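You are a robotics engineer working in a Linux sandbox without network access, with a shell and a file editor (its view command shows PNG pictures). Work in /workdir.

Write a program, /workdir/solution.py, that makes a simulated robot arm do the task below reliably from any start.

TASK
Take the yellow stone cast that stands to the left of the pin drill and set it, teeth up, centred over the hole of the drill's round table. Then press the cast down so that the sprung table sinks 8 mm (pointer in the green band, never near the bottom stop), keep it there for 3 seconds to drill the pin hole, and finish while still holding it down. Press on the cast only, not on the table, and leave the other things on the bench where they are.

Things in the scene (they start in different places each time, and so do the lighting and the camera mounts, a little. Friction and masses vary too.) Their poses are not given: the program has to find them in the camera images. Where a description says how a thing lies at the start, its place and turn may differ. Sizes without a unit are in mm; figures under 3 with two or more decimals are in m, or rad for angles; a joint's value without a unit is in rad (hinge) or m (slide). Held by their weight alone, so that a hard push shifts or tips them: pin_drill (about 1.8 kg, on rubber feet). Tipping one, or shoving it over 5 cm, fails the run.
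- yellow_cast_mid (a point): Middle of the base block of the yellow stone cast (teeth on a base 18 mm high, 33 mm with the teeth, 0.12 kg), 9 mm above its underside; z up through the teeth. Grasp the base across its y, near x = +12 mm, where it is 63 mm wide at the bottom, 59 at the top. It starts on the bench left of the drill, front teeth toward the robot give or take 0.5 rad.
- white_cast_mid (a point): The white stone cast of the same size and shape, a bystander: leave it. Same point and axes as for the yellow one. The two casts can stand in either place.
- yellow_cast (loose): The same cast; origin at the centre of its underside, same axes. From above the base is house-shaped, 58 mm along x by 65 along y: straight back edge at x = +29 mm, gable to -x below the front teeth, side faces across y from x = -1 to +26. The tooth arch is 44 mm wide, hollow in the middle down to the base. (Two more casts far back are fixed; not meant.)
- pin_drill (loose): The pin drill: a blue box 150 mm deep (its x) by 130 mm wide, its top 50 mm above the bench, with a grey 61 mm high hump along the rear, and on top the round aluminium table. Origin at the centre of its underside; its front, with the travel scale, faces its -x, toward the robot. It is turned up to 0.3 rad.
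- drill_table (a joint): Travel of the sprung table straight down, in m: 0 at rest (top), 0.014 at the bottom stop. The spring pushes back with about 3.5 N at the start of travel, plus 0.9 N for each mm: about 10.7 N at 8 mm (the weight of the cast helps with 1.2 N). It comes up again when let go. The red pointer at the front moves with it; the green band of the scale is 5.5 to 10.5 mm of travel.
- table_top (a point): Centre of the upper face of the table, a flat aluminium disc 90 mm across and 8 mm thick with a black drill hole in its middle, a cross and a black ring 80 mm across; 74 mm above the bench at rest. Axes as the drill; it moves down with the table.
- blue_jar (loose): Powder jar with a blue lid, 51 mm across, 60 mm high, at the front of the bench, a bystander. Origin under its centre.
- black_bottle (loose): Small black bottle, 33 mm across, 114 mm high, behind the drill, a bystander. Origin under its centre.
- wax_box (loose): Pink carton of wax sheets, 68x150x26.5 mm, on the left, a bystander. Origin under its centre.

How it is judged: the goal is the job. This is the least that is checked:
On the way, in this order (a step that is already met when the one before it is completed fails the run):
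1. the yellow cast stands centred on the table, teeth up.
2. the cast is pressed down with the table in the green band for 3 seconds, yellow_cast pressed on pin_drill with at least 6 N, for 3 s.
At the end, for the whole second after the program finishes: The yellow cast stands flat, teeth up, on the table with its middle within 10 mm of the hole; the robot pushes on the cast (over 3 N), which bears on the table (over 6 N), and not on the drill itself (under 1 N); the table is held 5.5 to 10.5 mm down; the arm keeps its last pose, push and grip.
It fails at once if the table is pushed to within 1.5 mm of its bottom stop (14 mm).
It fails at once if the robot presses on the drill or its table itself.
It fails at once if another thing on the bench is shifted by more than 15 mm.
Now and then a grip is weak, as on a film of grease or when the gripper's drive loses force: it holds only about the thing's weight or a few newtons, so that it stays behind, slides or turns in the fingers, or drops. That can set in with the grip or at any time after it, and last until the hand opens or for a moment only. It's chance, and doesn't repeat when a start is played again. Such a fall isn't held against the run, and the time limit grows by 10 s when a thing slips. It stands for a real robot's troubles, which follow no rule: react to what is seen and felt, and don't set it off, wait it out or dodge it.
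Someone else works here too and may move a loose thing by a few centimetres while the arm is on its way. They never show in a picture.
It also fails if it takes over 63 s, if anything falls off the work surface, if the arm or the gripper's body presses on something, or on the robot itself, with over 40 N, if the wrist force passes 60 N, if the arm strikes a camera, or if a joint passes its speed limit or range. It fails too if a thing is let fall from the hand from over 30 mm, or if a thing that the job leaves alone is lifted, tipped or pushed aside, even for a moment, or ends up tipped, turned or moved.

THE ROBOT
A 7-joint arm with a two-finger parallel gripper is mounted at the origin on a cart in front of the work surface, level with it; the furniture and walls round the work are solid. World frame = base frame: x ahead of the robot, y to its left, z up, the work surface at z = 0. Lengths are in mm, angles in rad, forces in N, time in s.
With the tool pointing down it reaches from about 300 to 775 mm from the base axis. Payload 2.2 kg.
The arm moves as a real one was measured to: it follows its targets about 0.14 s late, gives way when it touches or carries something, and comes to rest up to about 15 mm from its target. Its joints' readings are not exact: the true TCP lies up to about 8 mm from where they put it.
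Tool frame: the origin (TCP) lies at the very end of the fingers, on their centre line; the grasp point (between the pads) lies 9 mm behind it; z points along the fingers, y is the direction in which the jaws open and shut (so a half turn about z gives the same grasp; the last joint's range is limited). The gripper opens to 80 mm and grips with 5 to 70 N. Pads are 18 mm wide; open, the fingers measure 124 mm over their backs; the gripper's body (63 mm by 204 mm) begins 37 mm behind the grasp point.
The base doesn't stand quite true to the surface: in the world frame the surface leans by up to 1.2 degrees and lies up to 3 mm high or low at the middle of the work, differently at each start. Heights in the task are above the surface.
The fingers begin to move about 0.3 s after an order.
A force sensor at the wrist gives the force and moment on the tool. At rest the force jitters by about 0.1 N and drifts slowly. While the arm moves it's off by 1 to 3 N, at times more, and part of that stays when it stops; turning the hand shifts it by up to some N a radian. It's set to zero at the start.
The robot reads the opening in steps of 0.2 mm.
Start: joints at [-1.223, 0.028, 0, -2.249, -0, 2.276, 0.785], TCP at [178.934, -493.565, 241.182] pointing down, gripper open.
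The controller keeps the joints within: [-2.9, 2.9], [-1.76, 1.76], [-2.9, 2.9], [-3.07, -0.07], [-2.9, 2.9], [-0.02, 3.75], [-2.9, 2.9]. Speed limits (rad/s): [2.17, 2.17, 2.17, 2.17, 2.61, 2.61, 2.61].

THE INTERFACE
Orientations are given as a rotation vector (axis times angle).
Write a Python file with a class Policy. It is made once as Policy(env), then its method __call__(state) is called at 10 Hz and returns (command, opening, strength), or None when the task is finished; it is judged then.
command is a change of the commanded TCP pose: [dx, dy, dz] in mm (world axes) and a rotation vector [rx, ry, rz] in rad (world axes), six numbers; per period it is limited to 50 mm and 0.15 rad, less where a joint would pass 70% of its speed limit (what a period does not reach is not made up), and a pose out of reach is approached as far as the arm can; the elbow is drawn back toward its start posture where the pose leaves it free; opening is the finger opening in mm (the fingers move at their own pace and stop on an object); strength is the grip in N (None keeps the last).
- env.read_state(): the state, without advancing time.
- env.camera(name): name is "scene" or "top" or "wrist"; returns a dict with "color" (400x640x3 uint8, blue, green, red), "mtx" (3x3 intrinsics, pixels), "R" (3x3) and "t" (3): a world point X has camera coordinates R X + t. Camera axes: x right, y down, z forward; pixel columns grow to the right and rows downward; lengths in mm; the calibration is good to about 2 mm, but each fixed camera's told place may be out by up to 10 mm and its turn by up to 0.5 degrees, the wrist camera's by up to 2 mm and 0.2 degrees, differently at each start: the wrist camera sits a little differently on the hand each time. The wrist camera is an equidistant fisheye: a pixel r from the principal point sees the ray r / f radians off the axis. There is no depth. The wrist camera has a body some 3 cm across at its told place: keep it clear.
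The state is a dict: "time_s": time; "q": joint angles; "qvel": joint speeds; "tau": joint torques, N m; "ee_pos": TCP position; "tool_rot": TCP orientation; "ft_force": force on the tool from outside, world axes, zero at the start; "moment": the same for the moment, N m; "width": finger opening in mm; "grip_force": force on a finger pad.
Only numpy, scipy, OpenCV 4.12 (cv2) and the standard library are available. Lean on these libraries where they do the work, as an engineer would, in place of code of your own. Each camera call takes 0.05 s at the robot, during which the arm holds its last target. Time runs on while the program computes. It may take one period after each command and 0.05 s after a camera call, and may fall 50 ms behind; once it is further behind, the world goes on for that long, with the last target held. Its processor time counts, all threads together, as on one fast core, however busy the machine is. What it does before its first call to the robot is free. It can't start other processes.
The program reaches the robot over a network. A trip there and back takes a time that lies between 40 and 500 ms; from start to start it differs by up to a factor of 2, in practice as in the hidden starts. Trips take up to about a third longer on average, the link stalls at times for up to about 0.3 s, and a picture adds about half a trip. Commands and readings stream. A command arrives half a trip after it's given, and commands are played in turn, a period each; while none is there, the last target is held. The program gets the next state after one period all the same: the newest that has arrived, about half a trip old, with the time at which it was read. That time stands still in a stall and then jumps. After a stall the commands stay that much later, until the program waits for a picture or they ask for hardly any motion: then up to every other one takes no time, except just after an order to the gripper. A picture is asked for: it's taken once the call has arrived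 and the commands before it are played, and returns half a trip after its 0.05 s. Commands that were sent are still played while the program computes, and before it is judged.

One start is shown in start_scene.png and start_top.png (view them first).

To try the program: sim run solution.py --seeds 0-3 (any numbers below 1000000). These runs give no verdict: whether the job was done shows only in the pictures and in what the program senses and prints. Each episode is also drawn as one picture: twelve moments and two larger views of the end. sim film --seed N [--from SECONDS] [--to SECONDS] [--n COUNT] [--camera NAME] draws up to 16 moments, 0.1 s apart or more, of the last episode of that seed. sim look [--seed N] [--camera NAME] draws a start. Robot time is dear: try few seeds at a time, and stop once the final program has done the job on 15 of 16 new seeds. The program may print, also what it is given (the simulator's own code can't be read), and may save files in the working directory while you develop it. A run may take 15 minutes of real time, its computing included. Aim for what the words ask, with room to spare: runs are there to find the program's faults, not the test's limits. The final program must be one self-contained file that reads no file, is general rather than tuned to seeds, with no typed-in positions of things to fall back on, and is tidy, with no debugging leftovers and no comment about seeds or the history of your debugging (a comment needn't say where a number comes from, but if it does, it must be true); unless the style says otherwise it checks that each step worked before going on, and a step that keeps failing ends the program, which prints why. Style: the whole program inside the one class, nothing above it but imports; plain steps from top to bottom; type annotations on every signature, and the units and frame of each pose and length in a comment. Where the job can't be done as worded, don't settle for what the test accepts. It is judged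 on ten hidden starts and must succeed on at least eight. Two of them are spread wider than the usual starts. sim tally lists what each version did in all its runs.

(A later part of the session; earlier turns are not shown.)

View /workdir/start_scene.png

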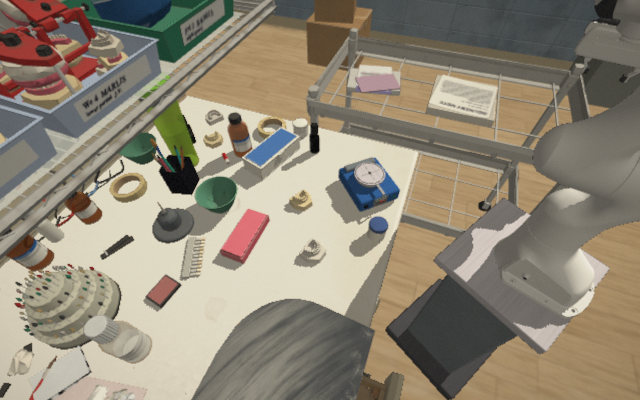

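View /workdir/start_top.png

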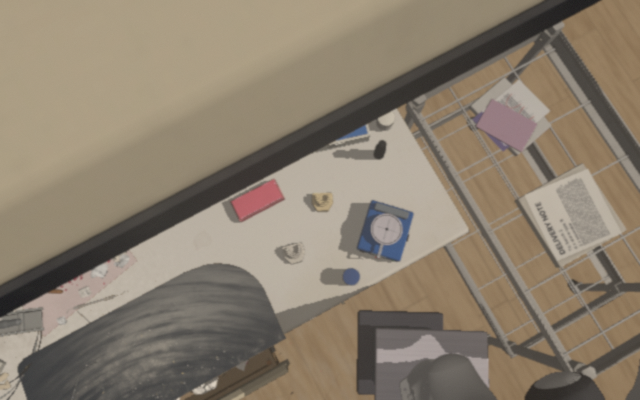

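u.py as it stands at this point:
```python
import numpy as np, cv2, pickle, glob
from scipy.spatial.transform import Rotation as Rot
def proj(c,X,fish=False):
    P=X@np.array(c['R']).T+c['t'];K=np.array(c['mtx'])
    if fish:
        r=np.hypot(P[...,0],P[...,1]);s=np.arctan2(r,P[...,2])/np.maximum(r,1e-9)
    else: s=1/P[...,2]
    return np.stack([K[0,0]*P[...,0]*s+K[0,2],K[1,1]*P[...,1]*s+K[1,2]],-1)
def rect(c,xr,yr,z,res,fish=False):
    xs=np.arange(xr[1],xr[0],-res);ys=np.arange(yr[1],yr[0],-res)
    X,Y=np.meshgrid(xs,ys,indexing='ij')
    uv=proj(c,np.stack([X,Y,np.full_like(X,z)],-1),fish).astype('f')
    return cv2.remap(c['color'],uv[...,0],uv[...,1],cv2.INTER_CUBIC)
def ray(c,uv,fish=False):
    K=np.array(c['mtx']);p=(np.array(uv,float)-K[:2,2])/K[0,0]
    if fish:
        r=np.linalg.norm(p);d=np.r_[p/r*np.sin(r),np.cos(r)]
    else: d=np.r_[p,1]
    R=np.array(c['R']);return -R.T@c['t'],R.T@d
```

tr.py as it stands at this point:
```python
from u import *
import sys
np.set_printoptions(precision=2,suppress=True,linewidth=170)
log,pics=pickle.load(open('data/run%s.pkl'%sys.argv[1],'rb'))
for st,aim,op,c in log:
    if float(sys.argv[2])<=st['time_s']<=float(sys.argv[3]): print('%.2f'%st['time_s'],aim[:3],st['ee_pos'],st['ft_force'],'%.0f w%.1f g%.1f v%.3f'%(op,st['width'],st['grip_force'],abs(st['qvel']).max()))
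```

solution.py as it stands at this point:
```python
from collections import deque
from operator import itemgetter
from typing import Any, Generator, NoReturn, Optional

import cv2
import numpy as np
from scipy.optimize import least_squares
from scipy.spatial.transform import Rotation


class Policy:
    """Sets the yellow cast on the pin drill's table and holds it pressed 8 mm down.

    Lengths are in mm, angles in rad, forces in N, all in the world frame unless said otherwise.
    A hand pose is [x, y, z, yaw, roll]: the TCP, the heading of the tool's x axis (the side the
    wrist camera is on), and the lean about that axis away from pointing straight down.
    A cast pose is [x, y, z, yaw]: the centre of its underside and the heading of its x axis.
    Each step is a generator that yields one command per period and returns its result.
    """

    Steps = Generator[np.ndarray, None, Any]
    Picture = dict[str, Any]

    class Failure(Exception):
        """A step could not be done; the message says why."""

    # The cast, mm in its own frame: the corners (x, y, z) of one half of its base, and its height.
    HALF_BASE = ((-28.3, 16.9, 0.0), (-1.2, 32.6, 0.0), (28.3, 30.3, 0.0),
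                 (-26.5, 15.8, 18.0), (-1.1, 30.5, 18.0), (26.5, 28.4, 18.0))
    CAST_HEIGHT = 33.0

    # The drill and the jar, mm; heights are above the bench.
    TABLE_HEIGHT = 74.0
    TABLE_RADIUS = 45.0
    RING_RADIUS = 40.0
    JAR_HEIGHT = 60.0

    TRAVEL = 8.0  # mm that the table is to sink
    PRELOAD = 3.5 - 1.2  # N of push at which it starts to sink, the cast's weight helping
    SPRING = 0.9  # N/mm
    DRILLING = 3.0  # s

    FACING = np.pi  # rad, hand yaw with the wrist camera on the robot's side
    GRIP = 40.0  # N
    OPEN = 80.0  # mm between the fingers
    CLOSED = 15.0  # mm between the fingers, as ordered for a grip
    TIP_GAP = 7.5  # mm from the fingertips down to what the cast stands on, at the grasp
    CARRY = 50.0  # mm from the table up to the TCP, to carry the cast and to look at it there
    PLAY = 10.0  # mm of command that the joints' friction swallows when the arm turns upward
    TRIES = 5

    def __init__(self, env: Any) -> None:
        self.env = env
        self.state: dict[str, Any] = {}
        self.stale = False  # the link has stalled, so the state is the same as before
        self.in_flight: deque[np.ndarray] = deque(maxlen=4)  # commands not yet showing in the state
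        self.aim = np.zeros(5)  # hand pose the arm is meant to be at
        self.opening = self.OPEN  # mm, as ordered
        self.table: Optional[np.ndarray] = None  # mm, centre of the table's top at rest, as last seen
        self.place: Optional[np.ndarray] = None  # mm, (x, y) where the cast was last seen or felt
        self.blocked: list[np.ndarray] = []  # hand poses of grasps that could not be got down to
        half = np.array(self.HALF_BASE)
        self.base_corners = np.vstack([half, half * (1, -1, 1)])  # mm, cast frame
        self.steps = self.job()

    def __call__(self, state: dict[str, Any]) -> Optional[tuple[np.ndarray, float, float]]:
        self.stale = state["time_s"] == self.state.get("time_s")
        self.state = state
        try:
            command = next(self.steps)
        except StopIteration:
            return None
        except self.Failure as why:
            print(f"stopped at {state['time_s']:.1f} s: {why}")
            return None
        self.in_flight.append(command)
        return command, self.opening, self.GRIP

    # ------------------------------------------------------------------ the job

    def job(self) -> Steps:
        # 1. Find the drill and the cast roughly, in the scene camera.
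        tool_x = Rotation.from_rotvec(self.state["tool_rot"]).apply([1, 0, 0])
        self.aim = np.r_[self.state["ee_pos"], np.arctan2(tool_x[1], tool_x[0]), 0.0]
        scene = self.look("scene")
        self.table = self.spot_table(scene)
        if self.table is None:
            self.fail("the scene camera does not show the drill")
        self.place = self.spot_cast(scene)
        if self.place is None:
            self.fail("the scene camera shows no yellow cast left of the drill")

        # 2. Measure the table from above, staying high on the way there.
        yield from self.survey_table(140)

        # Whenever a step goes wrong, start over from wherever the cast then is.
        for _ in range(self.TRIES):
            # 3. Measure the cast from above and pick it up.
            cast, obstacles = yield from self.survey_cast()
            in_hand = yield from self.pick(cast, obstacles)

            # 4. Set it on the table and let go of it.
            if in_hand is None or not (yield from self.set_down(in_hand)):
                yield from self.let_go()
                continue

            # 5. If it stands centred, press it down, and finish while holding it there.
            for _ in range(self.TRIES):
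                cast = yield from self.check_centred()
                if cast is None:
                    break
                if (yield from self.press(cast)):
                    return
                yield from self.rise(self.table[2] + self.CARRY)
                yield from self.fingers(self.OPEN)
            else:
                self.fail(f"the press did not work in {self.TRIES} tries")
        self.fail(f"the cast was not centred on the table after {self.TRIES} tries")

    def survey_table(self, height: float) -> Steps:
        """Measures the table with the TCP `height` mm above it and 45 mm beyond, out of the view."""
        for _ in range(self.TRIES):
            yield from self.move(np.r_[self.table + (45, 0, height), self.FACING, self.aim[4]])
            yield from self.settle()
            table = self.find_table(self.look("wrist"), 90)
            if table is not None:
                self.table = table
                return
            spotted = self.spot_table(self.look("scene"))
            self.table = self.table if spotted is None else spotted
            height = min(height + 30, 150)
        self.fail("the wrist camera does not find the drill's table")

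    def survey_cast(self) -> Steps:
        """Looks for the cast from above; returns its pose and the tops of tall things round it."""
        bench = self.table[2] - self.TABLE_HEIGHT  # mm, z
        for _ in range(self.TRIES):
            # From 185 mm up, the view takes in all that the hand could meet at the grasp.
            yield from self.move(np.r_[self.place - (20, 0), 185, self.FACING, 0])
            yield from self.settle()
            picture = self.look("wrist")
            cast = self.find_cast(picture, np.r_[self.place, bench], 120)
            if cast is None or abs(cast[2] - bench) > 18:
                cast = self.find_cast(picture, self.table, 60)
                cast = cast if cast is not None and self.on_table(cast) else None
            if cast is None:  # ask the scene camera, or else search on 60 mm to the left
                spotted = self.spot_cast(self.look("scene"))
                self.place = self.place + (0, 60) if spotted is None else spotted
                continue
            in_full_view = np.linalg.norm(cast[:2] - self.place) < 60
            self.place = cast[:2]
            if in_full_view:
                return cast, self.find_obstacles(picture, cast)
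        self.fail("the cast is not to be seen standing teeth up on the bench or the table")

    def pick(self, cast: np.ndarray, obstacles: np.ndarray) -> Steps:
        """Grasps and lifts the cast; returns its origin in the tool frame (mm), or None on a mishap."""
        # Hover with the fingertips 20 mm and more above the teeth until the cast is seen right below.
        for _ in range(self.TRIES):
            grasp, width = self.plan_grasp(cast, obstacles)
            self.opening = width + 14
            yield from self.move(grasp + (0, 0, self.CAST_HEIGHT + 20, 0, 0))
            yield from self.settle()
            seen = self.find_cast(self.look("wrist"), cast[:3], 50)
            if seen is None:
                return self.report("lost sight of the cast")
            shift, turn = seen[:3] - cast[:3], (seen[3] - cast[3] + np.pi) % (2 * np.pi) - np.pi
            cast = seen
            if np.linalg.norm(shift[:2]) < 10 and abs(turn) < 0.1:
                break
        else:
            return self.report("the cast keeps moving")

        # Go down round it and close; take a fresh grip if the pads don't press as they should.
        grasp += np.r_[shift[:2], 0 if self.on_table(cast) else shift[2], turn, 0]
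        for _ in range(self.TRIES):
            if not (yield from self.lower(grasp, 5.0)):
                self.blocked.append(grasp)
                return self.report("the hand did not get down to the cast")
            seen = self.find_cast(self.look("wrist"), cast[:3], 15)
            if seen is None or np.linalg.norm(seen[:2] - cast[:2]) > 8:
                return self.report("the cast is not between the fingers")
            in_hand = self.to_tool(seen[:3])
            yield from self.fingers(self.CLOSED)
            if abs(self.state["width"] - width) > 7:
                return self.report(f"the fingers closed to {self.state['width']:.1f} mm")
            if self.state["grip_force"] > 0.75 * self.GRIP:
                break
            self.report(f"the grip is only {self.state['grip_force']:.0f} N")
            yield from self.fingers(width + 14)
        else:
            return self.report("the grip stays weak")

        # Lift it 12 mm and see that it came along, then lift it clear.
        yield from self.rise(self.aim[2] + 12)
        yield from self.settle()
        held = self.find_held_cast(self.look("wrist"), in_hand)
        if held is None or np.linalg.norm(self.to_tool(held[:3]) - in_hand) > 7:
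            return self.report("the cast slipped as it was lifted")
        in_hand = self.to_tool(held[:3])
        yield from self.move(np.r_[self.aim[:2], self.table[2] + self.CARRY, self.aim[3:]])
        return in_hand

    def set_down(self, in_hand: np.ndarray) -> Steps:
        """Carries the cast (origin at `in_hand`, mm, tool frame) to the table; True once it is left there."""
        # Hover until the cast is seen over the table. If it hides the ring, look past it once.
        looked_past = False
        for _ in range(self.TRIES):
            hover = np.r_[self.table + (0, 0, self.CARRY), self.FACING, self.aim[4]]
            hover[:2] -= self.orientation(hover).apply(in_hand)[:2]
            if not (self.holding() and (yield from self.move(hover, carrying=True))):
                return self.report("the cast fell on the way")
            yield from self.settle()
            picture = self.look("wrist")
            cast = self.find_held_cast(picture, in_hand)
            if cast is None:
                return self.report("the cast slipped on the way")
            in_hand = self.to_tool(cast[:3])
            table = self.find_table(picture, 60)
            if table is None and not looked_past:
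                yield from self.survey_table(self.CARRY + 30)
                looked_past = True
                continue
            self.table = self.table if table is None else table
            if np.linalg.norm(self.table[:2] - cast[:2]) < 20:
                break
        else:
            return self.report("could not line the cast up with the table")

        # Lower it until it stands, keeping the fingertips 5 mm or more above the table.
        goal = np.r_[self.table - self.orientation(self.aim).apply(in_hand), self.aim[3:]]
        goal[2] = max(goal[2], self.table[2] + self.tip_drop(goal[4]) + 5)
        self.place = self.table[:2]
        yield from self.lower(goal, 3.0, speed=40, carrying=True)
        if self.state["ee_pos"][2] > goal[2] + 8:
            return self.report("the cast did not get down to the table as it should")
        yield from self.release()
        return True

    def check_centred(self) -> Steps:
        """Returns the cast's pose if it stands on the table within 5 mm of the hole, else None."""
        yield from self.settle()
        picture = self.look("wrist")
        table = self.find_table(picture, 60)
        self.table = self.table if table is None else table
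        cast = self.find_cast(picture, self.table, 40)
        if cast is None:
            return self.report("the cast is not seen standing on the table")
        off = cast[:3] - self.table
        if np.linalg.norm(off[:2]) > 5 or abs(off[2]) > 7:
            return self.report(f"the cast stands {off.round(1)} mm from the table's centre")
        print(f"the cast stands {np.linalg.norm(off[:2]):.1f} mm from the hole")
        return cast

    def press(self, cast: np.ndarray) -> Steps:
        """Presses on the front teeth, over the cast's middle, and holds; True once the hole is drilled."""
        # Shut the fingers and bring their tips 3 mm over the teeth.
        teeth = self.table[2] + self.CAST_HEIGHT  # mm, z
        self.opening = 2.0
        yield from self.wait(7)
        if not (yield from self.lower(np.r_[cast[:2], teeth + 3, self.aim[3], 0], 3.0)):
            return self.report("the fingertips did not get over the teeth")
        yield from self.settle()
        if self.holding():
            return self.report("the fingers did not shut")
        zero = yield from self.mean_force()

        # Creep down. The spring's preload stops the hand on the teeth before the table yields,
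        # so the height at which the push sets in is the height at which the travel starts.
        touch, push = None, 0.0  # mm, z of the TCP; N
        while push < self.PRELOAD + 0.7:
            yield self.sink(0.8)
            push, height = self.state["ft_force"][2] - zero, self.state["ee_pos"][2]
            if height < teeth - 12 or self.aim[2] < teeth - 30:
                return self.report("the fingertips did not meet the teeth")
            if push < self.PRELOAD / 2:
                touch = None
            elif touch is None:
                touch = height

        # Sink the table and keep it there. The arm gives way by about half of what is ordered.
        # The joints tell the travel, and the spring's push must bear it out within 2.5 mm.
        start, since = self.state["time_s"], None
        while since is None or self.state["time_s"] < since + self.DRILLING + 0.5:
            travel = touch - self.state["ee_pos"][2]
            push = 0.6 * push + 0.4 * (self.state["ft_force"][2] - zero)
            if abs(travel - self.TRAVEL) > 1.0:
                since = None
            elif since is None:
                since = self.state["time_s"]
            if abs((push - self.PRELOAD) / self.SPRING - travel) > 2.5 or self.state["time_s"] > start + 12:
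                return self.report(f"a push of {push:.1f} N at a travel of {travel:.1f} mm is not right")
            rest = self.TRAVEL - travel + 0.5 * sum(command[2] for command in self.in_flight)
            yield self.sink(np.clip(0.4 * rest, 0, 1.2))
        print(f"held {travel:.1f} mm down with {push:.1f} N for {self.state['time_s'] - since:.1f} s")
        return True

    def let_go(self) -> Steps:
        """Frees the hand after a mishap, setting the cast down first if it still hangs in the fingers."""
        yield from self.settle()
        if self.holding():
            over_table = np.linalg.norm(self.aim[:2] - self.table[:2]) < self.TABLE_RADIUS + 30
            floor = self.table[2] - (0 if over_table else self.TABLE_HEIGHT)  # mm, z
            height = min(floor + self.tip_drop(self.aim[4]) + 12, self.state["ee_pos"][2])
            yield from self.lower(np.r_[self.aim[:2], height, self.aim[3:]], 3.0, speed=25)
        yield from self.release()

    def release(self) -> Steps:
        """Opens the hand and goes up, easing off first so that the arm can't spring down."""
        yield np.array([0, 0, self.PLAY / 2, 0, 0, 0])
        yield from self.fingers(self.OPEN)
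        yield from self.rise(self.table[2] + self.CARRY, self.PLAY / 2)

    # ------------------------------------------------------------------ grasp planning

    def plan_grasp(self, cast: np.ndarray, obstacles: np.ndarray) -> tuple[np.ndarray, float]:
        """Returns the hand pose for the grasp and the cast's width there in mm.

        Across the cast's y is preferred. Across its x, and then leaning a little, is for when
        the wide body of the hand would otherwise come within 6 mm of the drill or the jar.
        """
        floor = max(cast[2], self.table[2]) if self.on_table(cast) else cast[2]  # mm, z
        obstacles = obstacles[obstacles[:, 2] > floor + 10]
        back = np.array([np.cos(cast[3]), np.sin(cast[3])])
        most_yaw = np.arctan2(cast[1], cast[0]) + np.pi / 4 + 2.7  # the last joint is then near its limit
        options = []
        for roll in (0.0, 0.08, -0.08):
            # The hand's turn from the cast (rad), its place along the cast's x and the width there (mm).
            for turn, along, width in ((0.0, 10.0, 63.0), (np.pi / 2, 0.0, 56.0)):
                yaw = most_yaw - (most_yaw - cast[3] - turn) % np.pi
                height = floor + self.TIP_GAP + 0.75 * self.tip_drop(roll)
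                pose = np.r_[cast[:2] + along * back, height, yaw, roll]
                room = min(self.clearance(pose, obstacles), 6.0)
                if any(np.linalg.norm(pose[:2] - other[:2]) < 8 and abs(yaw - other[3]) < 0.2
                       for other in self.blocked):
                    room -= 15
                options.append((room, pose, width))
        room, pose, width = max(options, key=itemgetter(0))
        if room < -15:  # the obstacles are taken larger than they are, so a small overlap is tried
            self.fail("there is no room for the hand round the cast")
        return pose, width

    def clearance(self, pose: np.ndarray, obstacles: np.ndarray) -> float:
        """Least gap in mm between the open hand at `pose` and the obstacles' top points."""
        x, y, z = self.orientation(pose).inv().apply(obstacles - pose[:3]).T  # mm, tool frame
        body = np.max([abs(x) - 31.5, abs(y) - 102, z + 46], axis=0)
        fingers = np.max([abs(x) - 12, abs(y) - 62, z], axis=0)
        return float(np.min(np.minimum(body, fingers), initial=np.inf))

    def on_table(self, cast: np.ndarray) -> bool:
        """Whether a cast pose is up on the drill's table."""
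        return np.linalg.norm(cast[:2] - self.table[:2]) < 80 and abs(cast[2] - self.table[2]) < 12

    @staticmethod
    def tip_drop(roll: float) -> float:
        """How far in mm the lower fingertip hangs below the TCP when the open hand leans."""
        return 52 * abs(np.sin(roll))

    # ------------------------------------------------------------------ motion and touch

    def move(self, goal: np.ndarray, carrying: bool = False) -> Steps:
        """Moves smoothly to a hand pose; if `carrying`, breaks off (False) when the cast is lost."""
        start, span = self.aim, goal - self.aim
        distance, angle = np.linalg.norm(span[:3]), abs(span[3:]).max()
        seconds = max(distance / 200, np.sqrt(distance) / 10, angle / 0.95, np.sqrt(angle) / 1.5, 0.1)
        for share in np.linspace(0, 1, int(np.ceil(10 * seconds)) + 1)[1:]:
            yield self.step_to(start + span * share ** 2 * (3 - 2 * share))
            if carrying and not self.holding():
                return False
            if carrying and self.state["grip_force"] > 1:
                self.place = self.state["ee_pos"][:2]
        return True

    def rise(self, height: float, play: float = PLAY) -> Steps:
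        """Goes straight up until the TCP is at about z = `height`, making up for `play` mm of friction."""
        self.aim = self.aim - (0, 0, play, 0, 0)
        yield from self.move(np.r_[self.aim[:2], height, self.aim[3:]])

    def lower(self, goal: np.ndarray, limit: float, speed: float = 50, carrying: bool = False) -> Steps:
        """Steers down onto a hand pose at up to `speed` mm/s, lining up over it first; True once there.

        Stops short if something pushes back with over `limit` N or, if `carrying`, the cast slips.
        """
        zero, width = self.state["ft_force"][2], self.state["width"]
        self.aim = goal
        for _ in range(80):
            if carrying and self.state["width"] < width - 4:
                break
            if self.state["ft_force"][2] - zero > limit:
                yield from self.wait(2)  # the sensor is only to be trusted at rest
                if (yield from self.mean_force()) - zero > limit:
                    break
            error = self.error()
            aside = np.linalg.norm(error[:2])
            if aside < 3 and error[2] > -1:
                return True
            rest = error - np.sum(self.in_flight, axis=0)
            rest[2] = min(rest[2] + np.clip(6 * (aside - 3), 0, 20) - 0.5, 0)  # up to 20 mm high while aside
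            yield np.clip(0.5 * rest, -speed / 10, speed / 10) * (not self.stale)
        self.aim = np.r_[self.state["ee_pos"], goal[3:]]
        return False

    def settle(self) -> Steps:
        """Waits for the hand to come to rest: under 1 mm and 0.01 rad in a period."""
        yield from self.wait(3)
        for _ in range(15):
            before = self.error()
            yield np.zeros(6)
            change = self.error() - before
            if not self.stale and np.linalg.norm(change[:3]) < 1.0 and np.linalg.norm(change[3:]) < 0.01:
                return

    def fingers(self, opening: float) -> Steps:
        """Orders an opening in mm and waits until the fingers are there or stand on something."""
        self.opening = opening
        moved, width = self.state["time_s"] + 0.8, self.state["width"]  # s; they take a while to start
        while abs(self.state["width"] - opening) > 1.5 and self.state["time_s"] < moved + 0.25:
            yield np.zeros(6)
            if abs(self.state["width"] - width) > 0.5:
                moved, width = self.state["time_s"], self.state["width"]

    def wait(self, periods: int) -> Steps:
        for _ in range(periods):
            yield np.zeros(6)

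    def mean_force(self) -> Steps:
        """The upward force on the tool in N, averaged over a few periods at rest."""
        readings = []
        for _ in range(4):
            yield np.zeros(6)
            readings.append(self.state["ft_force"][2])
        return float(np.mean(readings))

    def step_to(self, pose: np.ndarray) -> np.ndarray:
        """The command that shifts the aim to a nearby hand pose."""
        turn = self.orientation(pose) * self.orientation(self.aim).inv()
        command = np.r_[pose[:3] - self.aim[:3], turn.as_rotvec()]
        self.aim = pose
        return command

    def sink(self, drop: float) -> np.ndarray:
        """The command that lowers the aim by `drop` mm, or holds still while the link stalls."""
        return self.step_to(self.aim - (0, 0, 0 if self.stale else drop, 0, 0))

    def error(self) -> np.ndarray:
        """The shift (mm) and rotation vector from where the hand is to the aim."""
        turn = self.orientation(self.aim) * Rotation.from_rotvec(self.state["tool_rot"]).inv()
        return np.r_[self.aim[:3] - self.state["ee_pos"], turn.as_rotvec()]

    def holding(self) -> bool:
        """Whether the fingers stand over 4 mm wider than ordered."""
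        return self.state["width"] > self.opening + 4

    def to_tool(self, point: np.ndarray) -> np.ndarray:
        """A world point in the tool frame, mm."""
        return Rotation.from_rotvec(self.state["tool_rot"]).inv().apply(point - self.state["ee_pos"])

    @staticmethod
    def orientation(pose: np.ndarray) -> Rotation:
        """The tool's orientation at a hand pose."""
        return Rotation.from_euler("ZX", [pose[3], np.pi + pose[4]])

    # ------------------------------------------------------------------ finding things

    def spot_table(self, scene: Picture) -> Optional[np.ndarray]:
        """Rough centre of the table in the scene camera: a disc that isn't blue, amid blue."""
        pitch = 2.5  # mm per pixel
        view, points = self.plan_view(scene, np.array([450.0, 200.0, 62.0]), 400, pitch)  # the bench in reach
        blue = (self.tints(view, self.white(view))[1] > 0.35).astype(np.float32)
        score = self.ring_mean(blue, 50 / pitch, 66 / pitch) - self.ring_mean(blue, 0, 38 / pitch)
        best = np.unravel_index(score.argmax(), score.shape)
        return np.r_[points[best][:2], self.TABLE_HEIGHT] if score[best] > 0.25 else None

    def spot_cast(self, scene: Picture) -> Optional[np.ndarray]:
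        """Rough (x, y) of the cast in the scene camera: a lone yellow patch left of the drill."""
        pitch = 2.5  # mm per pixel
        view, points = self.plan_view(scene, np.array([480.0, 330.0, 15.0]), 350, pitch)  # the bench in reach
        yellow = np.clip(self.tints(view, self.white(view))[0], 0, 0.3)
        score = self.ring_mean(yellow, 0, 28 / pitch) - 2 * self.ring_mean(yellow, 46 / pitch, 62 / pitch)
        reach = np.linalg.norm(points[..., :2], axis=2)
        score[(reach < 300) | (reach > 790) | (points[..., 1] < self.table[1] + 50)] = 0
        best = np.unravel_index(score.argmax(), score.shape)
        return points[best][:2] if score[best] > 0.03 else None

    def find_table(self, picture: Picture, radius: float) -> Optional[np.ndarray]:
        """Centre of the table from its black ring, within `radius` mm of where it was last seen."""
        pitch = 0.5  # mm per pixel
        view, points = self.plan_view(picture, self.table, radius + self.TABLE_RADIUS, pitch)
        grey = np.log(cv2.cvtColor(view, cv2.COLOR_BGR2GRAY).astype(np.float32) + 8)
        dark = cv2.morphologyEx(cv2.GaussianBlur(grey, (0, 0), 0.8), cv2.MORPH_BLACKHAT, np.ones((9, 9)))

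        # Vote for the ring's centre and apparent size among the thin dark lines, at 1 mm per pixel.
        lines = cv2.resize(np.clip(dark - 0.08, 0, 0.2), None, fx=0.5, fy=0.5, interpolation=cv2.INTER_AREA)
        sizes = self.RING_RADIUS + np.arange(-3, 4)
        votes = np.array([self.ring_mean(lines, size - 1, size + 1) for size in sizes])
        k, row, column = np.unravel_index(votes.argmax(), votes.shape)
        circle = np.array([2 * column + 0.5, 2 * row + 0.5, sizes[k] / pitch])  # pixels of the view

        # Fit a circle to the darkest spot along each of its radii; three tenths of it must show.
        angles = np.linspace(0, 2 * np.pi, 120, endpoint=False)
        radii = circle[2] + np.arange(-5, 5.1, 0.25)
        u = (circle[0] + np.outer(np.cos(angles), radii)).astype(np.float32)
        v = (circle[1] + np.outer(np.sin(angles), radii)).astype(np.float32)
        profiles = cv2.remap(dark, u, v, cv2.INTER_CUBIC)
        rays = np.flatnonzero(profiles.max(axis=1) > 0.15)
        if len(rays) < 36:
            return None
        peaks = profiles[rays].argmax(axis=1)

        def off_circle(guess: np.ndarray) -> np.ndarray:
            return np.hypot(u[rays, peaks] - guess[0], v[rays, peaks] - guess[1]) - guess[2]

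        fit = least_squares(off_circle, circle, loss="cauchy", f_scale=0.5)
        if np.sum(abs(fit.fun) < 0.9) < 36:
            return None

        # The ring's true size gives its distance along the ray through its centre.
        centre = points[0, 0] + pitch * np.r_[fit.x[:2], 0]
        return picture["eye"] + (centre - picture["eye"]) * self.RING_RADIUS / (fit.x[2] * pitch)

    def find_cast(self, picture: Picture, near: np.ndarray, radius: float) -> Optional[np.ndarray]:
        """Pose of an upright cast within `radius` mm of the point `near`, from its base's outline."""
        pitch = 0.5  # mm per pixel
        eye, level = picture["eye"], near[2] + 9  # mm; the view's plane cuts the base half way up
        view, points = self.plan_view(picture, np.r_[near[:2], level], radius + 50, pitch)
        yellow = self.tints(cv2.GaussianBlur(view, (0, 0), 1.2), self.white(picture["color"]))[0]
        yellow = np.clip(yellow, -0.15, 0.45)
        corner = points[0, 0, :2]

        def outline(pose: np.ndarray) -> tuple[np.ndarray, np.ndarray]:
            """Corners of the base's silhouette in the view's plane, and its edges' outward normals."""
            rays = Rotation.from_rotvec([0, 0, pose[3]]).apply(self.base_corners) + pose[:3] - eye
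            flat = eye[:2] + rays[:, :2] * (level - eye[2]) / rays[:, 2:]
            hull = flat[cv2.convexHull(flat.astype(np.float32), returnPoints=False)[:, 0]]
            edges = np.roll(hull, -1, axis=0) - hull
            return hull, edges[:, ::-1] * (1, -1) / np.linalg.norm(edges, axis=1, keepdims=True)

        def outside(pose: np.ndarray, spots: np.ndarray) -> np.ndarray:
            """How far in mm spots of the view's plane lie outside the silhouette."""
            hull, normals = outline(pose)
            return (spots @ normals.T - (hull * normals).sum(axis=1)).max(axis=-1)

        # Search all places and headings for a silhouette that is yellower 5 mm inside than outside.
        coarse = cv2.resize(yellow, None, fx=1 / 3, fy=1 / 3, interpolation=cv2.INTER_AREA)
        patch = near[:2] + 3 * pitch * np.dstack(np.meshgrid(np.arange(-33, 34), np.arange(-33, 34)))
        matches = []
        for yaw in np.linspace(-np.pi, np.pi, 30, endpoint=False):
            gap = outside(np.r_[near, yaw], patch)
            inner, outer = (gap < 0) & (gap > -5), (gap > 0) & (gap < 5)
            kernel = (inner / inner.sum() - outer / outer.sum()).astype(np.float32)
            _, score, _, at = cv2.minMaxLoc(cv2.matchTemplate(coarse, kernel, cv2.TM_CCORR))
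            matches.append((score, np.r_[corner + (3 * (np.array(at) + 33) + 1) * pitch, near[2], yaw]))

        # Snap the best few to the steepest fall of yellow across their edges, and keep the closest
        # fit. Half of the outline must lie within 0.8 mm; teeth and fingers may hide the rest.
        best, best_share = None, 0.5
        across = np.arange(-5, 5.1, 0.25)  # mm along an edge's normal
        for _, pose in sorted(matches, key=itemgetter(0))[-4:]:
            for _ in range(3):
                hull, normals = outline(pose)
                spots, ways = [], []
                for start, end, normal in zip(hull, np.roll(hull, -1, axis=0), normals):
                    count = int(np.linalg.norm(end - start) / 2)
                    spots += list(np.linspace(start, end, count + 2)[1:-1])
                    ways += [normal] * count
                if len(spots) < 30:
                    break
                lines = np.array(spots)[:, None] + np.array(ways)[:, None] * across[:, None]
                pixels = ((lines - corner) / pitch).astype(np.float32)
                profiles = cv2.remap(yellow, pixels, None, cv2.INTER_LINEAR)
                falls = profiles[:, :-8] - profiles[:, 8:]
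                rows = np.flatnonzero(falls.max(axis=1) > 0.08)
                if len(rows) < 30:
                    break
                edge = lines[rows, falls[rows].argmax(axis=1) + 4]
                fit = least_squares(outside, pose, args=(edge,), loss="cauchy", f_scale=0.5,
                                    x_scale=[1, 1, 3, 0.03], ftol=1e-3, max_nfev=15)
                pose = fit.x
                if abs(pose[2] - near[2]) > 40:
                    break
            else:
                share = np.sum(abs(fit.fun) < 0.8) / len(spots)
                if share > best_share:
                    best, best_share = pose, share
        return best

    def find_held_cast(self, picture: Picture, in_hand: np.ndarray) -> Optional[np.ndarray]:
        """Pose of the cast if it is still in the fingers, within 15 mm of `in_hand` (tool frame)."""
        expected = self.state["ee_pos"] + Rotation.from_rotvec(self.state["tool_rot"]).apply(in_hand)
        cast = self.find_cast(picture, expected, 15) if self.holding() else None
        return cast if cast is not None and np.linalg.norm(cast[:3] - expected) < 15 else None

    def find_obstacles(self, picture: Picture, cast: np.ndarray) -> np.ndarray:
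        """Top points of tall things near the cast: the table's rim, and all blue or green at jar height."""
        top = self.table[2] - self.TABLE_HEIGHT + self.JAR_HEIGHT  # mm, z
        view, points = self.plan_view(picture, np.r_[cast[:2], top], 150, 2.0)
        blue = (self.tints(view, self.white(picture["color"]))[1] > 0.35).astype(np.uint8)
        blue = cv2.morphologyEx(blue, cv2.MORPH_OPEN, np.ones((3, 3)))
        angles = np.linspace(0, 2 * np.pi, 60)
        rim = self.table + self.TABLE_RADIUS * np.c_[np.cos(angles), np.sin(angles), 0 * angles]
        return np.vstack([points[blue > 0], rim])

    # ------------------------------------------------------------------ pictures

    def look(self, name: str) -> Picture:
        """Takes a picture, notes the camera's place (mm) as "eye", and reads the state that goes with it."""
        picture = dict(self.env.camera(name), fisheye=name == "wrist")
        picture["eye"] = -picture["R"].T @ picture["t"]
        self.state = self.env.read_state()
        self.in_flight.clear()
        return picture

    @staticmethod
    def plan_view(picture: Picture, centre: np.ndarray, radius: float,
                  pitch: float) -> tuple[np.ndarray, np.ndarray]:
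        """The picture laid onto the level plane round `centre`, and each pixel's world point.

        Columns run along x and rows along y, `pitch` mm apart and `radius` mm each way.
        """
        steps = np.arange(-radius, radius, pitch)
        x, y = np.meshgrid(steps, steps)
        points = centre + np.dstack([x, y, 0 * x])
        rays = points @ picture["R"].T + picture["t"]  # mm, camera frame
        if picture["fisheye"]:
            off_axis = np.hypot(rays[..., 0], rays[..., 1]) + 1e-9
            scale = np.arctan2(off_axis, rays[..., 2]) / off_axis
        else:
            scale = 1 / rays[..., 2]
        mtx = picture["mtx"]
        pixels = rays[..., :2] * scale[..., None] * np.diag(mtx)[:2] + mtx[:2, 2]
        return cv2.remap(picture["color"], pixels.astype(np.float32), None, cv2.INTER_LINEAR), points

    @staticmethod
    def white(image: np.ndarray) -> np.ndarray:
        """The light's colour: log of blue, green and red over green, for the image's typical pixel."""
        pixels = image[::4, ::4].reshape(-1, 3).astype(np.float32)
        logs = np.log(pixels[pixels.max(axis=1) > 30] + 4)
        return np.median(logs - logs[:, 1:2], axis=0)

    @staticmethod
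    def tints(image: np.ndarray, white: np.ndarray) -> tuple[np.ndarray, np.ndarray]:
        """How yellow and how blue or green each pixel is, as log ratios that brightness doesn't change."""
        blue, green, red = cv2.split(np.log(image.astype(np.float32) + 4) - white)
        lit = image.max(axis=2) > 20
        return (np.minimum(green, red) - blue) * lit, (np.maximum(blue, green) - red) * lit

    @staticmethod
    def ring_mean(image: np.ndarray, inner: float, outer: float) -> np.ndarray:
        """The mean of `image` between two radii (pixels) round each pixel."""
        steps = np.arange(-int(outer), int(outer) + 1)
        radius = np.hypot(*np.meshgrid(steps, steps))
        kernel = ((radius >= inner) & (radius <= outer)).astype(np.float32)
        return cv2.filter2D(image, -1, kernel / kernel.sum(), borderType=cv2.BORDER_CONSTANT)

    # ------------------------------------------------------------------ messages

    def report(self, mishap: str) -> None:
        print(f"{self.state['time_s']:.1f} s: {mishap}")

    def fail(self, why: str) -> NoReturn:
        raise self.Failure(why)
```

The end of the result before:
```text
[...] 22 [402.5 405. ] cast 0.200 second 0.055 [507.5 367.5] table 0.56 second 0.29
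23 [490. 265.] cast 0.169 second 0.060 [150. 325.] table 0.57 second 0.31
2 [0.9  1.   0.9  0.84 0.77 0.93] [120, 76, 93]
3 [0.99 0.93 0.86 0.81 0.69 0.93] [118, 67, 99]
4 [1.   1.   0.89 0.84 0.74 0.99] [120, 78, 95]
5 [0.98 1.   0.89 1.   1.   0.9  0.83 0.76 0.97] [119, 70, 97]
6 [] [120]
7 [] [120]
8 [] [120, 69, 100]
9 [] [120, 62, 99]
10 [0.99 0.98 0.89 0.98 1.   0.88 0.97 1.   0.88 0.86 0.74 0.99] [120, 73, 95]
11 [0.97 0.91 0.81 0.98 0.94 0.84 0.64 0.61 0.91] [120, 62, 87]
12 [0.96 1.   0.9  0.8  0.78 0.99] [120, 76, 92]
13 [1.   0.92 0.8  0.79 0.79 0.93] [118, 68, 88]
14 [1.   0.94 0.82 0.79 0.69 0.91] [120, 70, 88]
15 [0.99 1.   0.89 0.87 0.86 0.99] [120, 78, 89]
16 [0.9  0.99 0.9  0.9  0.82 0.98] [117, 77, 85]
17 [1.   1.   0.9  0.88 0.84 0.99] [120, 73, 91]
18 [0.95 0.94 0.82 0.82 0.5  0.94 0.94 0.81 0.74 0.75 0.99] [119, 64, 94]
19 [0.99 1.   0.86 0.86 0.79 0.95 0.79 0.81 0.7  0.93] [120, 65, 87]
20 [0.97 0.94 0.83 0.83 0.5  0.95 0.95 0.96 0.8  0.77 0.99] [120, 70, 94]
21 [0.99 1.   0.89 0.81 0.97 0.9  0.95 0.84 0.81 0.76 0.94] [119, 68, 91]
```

```bash
cd /workdir; sed -i 's/if score\[best\] > 0.25 else/if score[best] > 0.45 else/; s/if score\[best\] > 0.03 else/if score[best] > 0.09 else/' solution.py
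cat > t3.py <<'E'
from u import *
np.set_printoptions(precision=2,suppress=True,linewidth=170)
src=open('solution.py').read().replace("        return best\n","        self.sh=best_share;self.ms=max(m[0] for m in matches);return best\n")
exec(src);P=Policy(None)
for s in range(2,22):
    log,pics=pickle.load(open('data/run%s.pkl'%s,'rb'));o=[]
    for p in pics:
        if p.get('cast') is not None: P.find_cast(p,p['cast'][:3],15);o.append(P.ms)
    p=dict(pics[2]);q=p['cast'];im=p['color'].copy()
    uv=proj(p,Rot.from_rotvec([0,0,q[3]]).apply(P.base_corners*[1.3,1.3,1.9])+q[:3],True)
    m=np.zeros(im.shape[:2],'u1');cv2.fillConvexPoly(m,cv2.convexHull(uv.astype('i4')),1);p['color']=cv2.inpaint(im,m,3,cv2.INPAINT_TELEA)
    r=P.find_cast(p,q[:3],190);print(s,'min true score %.2f'%min(o),'| yellow erased:',r,'%.2f share %.2f'%(P.ms,P.sh))
E
OMP_NUM_THREADS=1 python3 t3.py
```

```text
2 min true score 0.18 | yellow erased: None 0.04 share 0.50
3 min true score 0.15 | yellow erased: None 0.05 share 0.50
4 min true score 0.17 | yellow erased: None 0.05 share 0.50
5 min true score 0.19 | yellow erased: None 0.07 share 0.50
6 min true score 0.20 | yellow erased: None 0.13 share 0.50
7 min true score 0.18 | yellow erased: None 0.05 share 0.50
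8 min true score 0.19 | yellow erased: None 0.08 share 0.50
9 min true score 0.15 | yellow erased: None 0.05 share 0.50
10 min true score 0.18 | yellow erased: None 0.04 share 0.50
11 min true score 0.15 | yellow erased: None 0.13 share 0.50
12 min true score 0.18 | yellow erased: None 0.04 share 0.50
13 min true score 0.16 | yellow erased: None 0.05 share 0.50
14 min true score 0.15 | yellow erased: None 0.03 share 0.50
15 min true score 0.16 | yellow erased: None 0.06 share 0.50
16 min true score 0.15 | yellow erased: None 0.04 share 0.50
17 min true score 0.20 | yellow erased: None 0.12 share 0.50
18 min true score 0.16 | yellow erased: None 0.07 share 0.50
19 min true score 0.14 | yellow erased: None 0.04 share 0.50
20 min true score 0.14 | yellow erased: None 0.10 share 0.50
21 min true score 0.17 | yellow erased: None 0.04 share 0.50
```

```bash
cd /workdir; md5sum solution.py; sim run solution.py --seeds 100-107 | sed 's/peaks (forces smoothed over 0.04 s; joint_speed as a share of its limit)//' | grep -v printed:
```

```text
e420272ff5398f1c75b37872cfcff296  solution.py
seed 100: ran (36.62 s, 0.49 s of it while the program computed)
  : {'wrist_N': 9.71, 'joint_speed': 0.36}
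    the cast stands 2.3 mm from the hole
    held 8.0 mm down with 9.3 N for 3.5 s
seed 101: ran (48.66 s, 0.71 s of it while the program computed)
  : {'wrist_N': 9.65, 'joint_speed': 0.33}
    14.9 s: the cast slipped as it was lifted
    the cast stands 2.9 mm from the hole
    held 8.0 mm down with 9.2 N for 3.5 s
seed 102: ran (36.71 s, 0.57 s of it while the program computed)
  : {'wrist_N': 9.69, 'joint_speed': 0.6}; upsets: ['yellow_cast was moved 26 mm at 6.0 s']
    the cast stands 1.8 mm from the hole
    held 8.0 mm down with 9.4 N for 3.5 s
seed 103: ran (35.49 s, 0.54 s of it while the program computed)
  : {'wrist_N': 9.87, 'joint_speed': 0.66}; upsets: ['yellow_cast was moved 18 mm at 6.4 s']
    the cast stands 0.4 mm from the hole
    held 8.0 mm down with 9.6 N for 3.5 s
seed 104: ran (36.12 s, 0.52 s of it while the program computed)
  : {'wrist_N': 9.63, 'joint_speed': 0.31}
    the cast stands 2.1 mm from the hole
    held 8.0 mm down with 9.1 N for 3.5 s
seed 105: ran (37.55 s, 0.57 s of it while the program computed)
  : {'wrist_N': 9.97, 'joint_speed': 0.35}; upsets: ['yellow_cast was moved 29 mm at 6.5 s']
    the cast stands 2.4 mm from the hole
    held 8.0 mm down with 9.5 N for 3.5 s
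seed 106: ran (37.06 s, 0.47 s of it while the program computed)
  : {'wrist_N': 10.03, 'joint_speed': 0.3}
    the cast stands 2.5 mm from the hole
    held 8.0 mm down with 9.6 N for 3.5 s
seed 107: ran (36.14 s, 0.47 s of it while the program computed)
  : {'wrist_N': 9.85, 'joint_speed': 0.35}
    the cast stands 1.8 mm from the hole
    held 8.0 mm down with 9.5 N for 3.5 s
seed 100 drawn, picture: /workdir/pics/film_61_100.png
seed 101 drawn, picture: /workdir/pics/film_61_101.png
seed 102 drawn, picture: /workdir/pics/film_61_102.png
seed 103 drawn, picture: /workdir/pics/film_61_103.png
seed 104 drawn, picture: /workdir/pics/film_61_104.png
seed 105 drawn, picture: /workdir/pics/film_61_105.png
seed 106 drawn, picture: /workdir/pics/film_61_106.png
seed 107 drawn, picture: /workdir/pics/film_61_107.png
8 run
```

```bash
cd /workdir; sim run solution.py --seeds 108-115 | sed 's/peaks (forces smoothed over 0.04 s; joint_speed as a share of its limit)//' | grep -v printed:
```

View /workdir/pics/film_61_101.png

```text
seed 108: ran (34.69 s, 0.6 s of it while the program computed)
  : {'wrist_N': 9.84, 'joint_speed': 0.52}; upsets: ['yellow_cast was moved 27 mm at 4.6 s']
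    the cast stands 1.4 mm from the hole
    held 8.0 mm down with 9.2 N for 3.5 s
seed 109: ran (35.23 s, 0.47 s of it while the program computed)
  : {'wrist_N': 10.01, 'joint_speed': 0.67}
    the cast stands 0.9 mm from the hole
    held 8.0 mm down with 9.6 N for 3.5 s
seed 110: ran (36.61 s, 0.55 s of it while the program computed)
  : {'wrist_N': 9.94, 'joint_speed': 0.64}
    the cast stands 1.5 mm from the hole
    held 8.0 mm down with 9.3 N for 3.5 s
seed 111: ran (36.98 s, 0.52 s of it while the program computed)
  : {'wrist_N': 9.5, 'joint_speed': 0.32}
    the cast stands 2.3 mm from the hole
    held 8.0 mm down with 9.4 N for 3.5 s
seed 112: ran (36.63 s, 0.48 s of it while the program computed)
  : {'wrist_N': 10.18, 'joint_speed': 0.59}
    the cast stands 2.1 mm from the hole
    held 8.0 mm down with 10.0 N for 3.5 s
seed 113: ran (36.21 s, 0.45 s of it while the program computed)
  : {'wrist_N': 10.05, 'joint_speed': 0.35}
    the cast stands 2.0 mm from the hole
    held 8.0 mm down with 9.7 N for 3.5 s
seed 114: ran (35.92 s, 0.5 s of it while the program computed)
  : {'wrist_N': 9.88, 'joint_speed': 0.34}
    the cast stands 2.0 mm from the hole
    held 8.0 mm down with 9.4 N for 3.5 s
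seed 115: ran (36.22 s, 0.49 s of it while the program computed)
  : {'wrist_N': 10.01, 'joint_speed': 0.61}
    the cast stands 1.5 mm from the hole
    held 8.0 mm down with 9.8 N for 3.6 s
seed 108 drawn, picture: /workdir/pics/film_69_108.png
seed 109 drawn, picture: /workdir/pics/film_69_109.png
seed 110 drawn, picture: /workdir/pics/film_69_110.png
seed 111 drawn, picture: /workdir/pics/film_69_111.png
seed 112 drawn, picture: /workdir/pics/film_69_112.png
seed 113 drawn, picture: /workdir/pics/film_69_113.png
seed 114 drawn, picture: /workdir/pics/film_69_114.png
seed 115 drawn, picture: /workdir/pics/film_69_115.png
8 run
```

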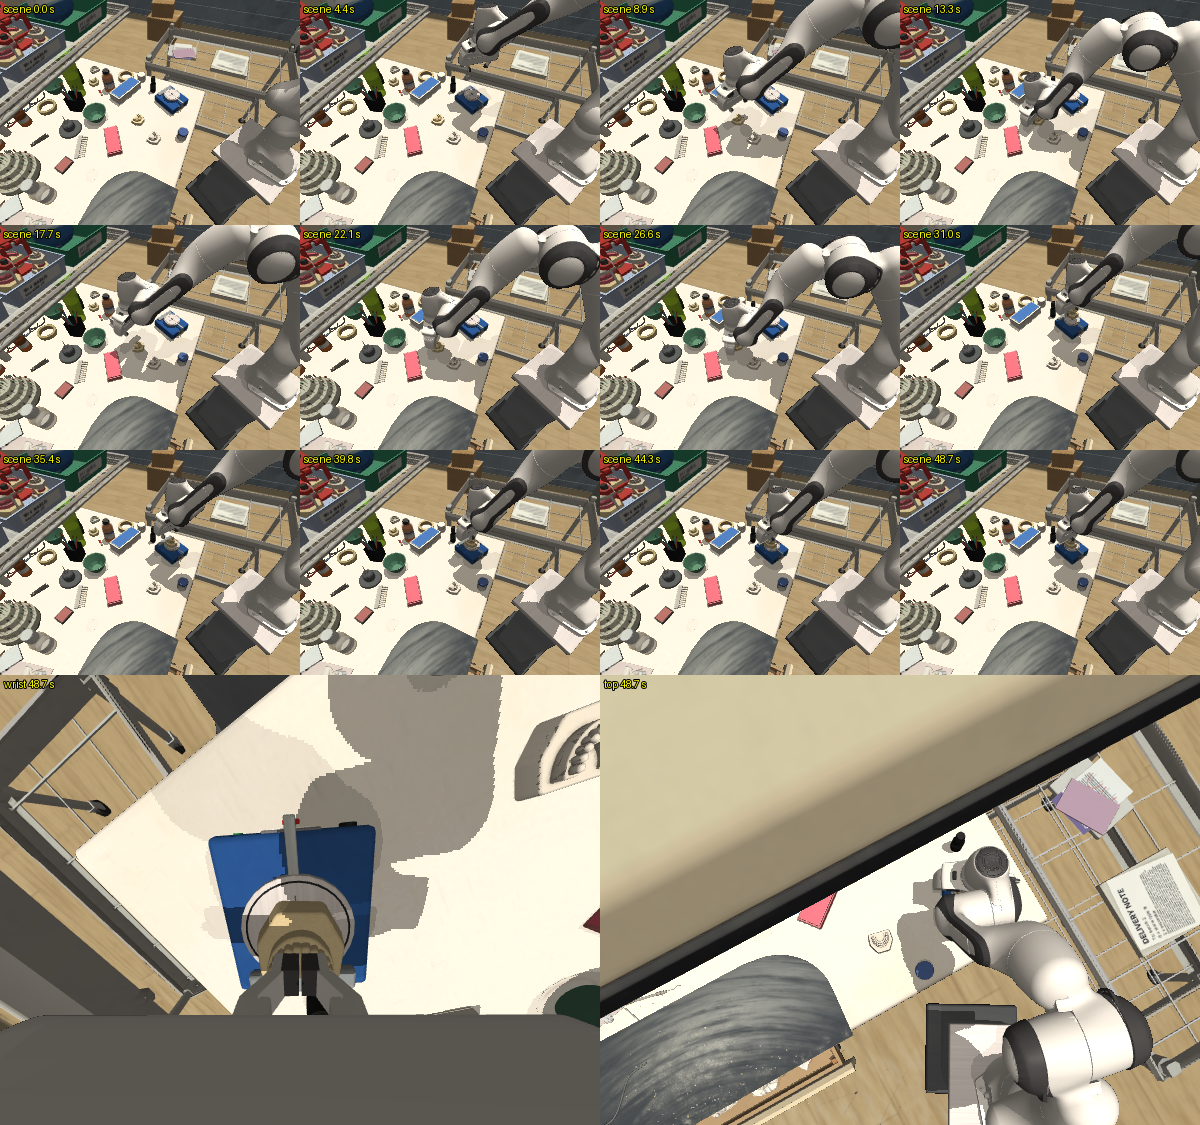

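```bash
cd /workdir; python3 -c "
import cv2,numpy as np,glob
o=[]
for s in range(100,116):
    im=cv2.imread(glob.glob('pics/film_*_%d.png'%s)[0])
    a=im[60:170,85:215];b=im[510:620,985:1115]
    d=np.clip(cv2.absdiff(a,b)*3.,0,255).astype('u1')
    w=im[790:1020,180:420].copy();cv2.putText(w,str(s),(3,18),0,.6,(0,0,255),2)
    o.append(np.hstack([w,cv2.resize(d,(260,230),interpolation=cv2.INTER_NEAREST)]))
cv2.imwrite('v.png',np.vstack([np.hstack(o[i:i+4]) for i in range(0,16,4)]))"; sim tally | tail -25; md5sum solution.py
```

View /workdir/v.png

```text
version 1, probe0.py: 2 runs, on seeds 0-1; peak wrist force 0 N, highest fall 0 mm, largest shift of a thing to be left alone 0 mm
version 2, probe1.py: 1 runs, on seeds 1; peak wrist force 1 N, highest fall 0 mm, largest shift of a thing to be left alone 0 mm
version 3, probe0.py: 24 runs, on seeds 0-23; peak wrist force 0 N, highest fall 0 mm, largest shift of a thing to be left alone 0 mm
version 4, dev.py: 1 runs, on seeds 1; peak wrist force 2 N, highest fall 2 mm, largest shift of a thing to be left alone 0 mm
version 5, dev.py: 1 runs, on seeds 1; peak wrist force 10 N, highest fall 1 mm, largest shift of a thing to be left alone 0 mm
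version 6, dev.py: 8 runs, on seeds 2-9; peak wrist force 11 N, highest fall 4 mm, largest shift of a thing to be left alone 0 mm
version 7, dev.py: 4 runs, on seeds 2-5; peak wrist force 10 N, highest fall 0 mm, largest shift of a thing to be left alone 0 mm
version 8, dev.py: 8 runs, on seeds 10-17; peak wrist force 10 N, highest fall 1 mm, largest shift of a thing to be left alone 0 mm
version 9, dev.py: 4 runs, on seeds 18-21; peak wrist force 10 N, highest fall 82 mm, largest shift of a thing to be left alone 0 mm
version 10, solution.py as it stands: 16 runs, on seeds 100-115; peak wrist force 10 N, highest fall 8 mm, largest shift of a thing to be left alone 0 mm
e420272ff5398f1c75b37872cfcff296  solution.py
```

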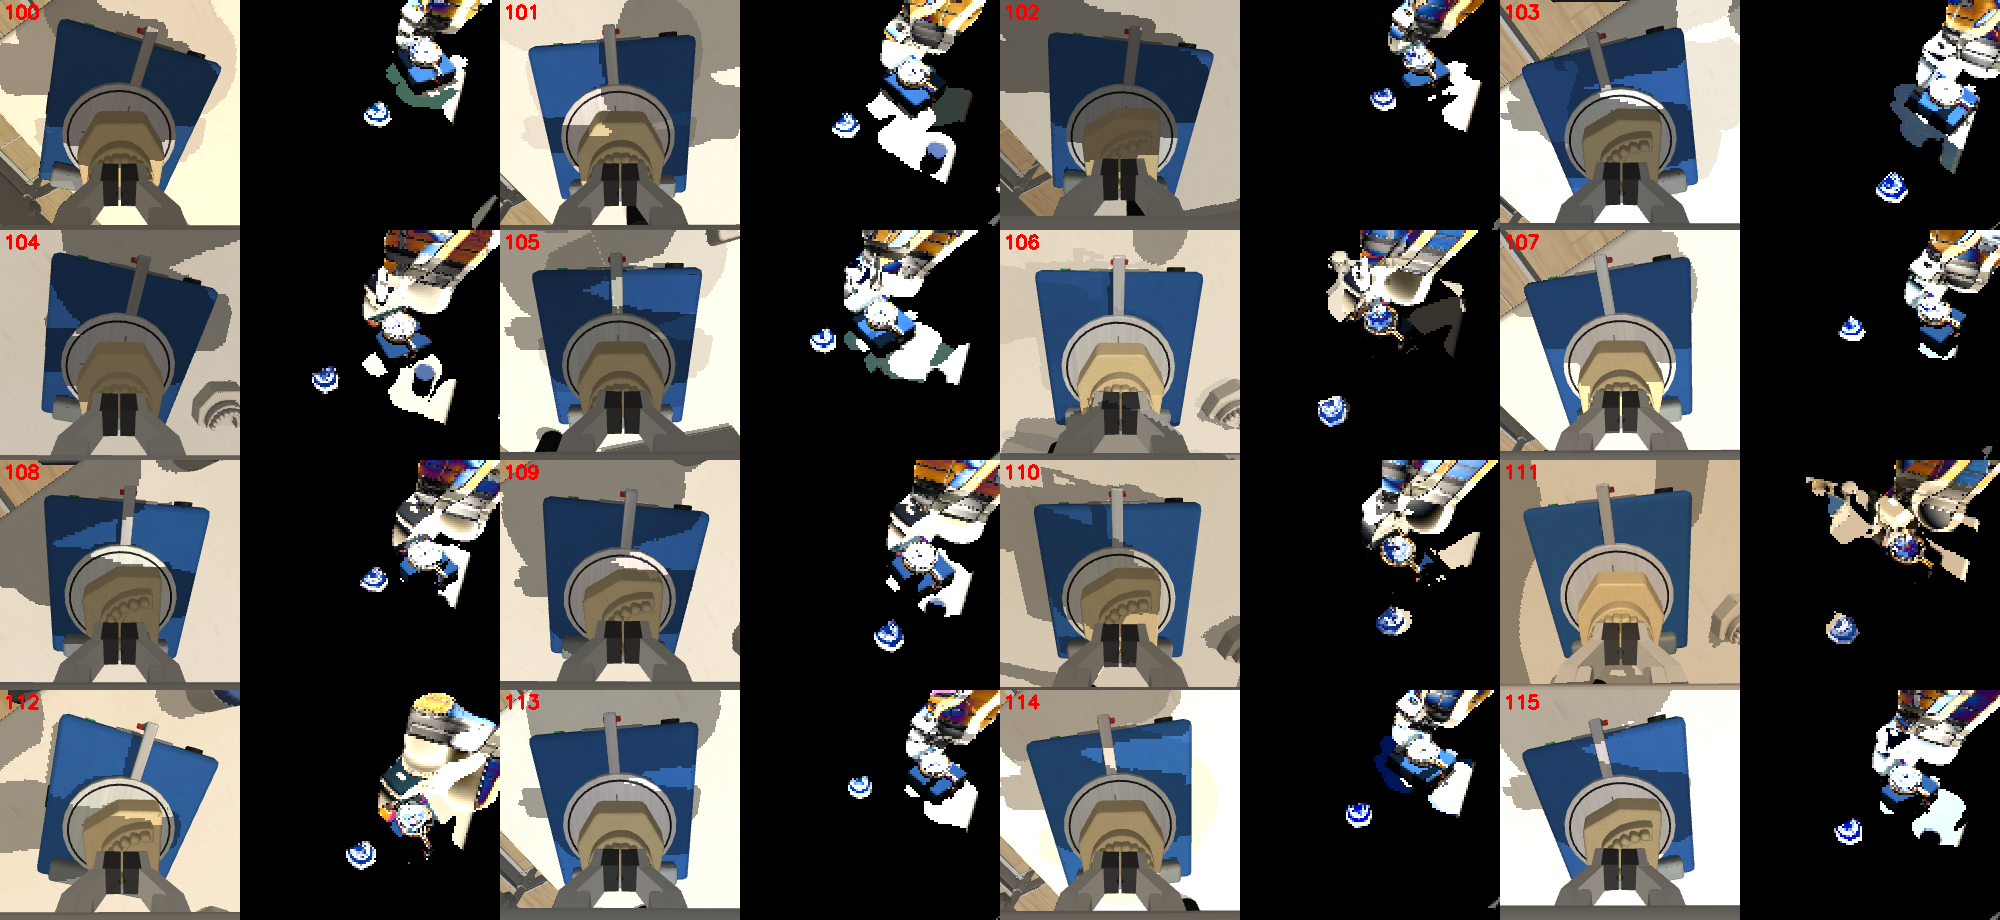

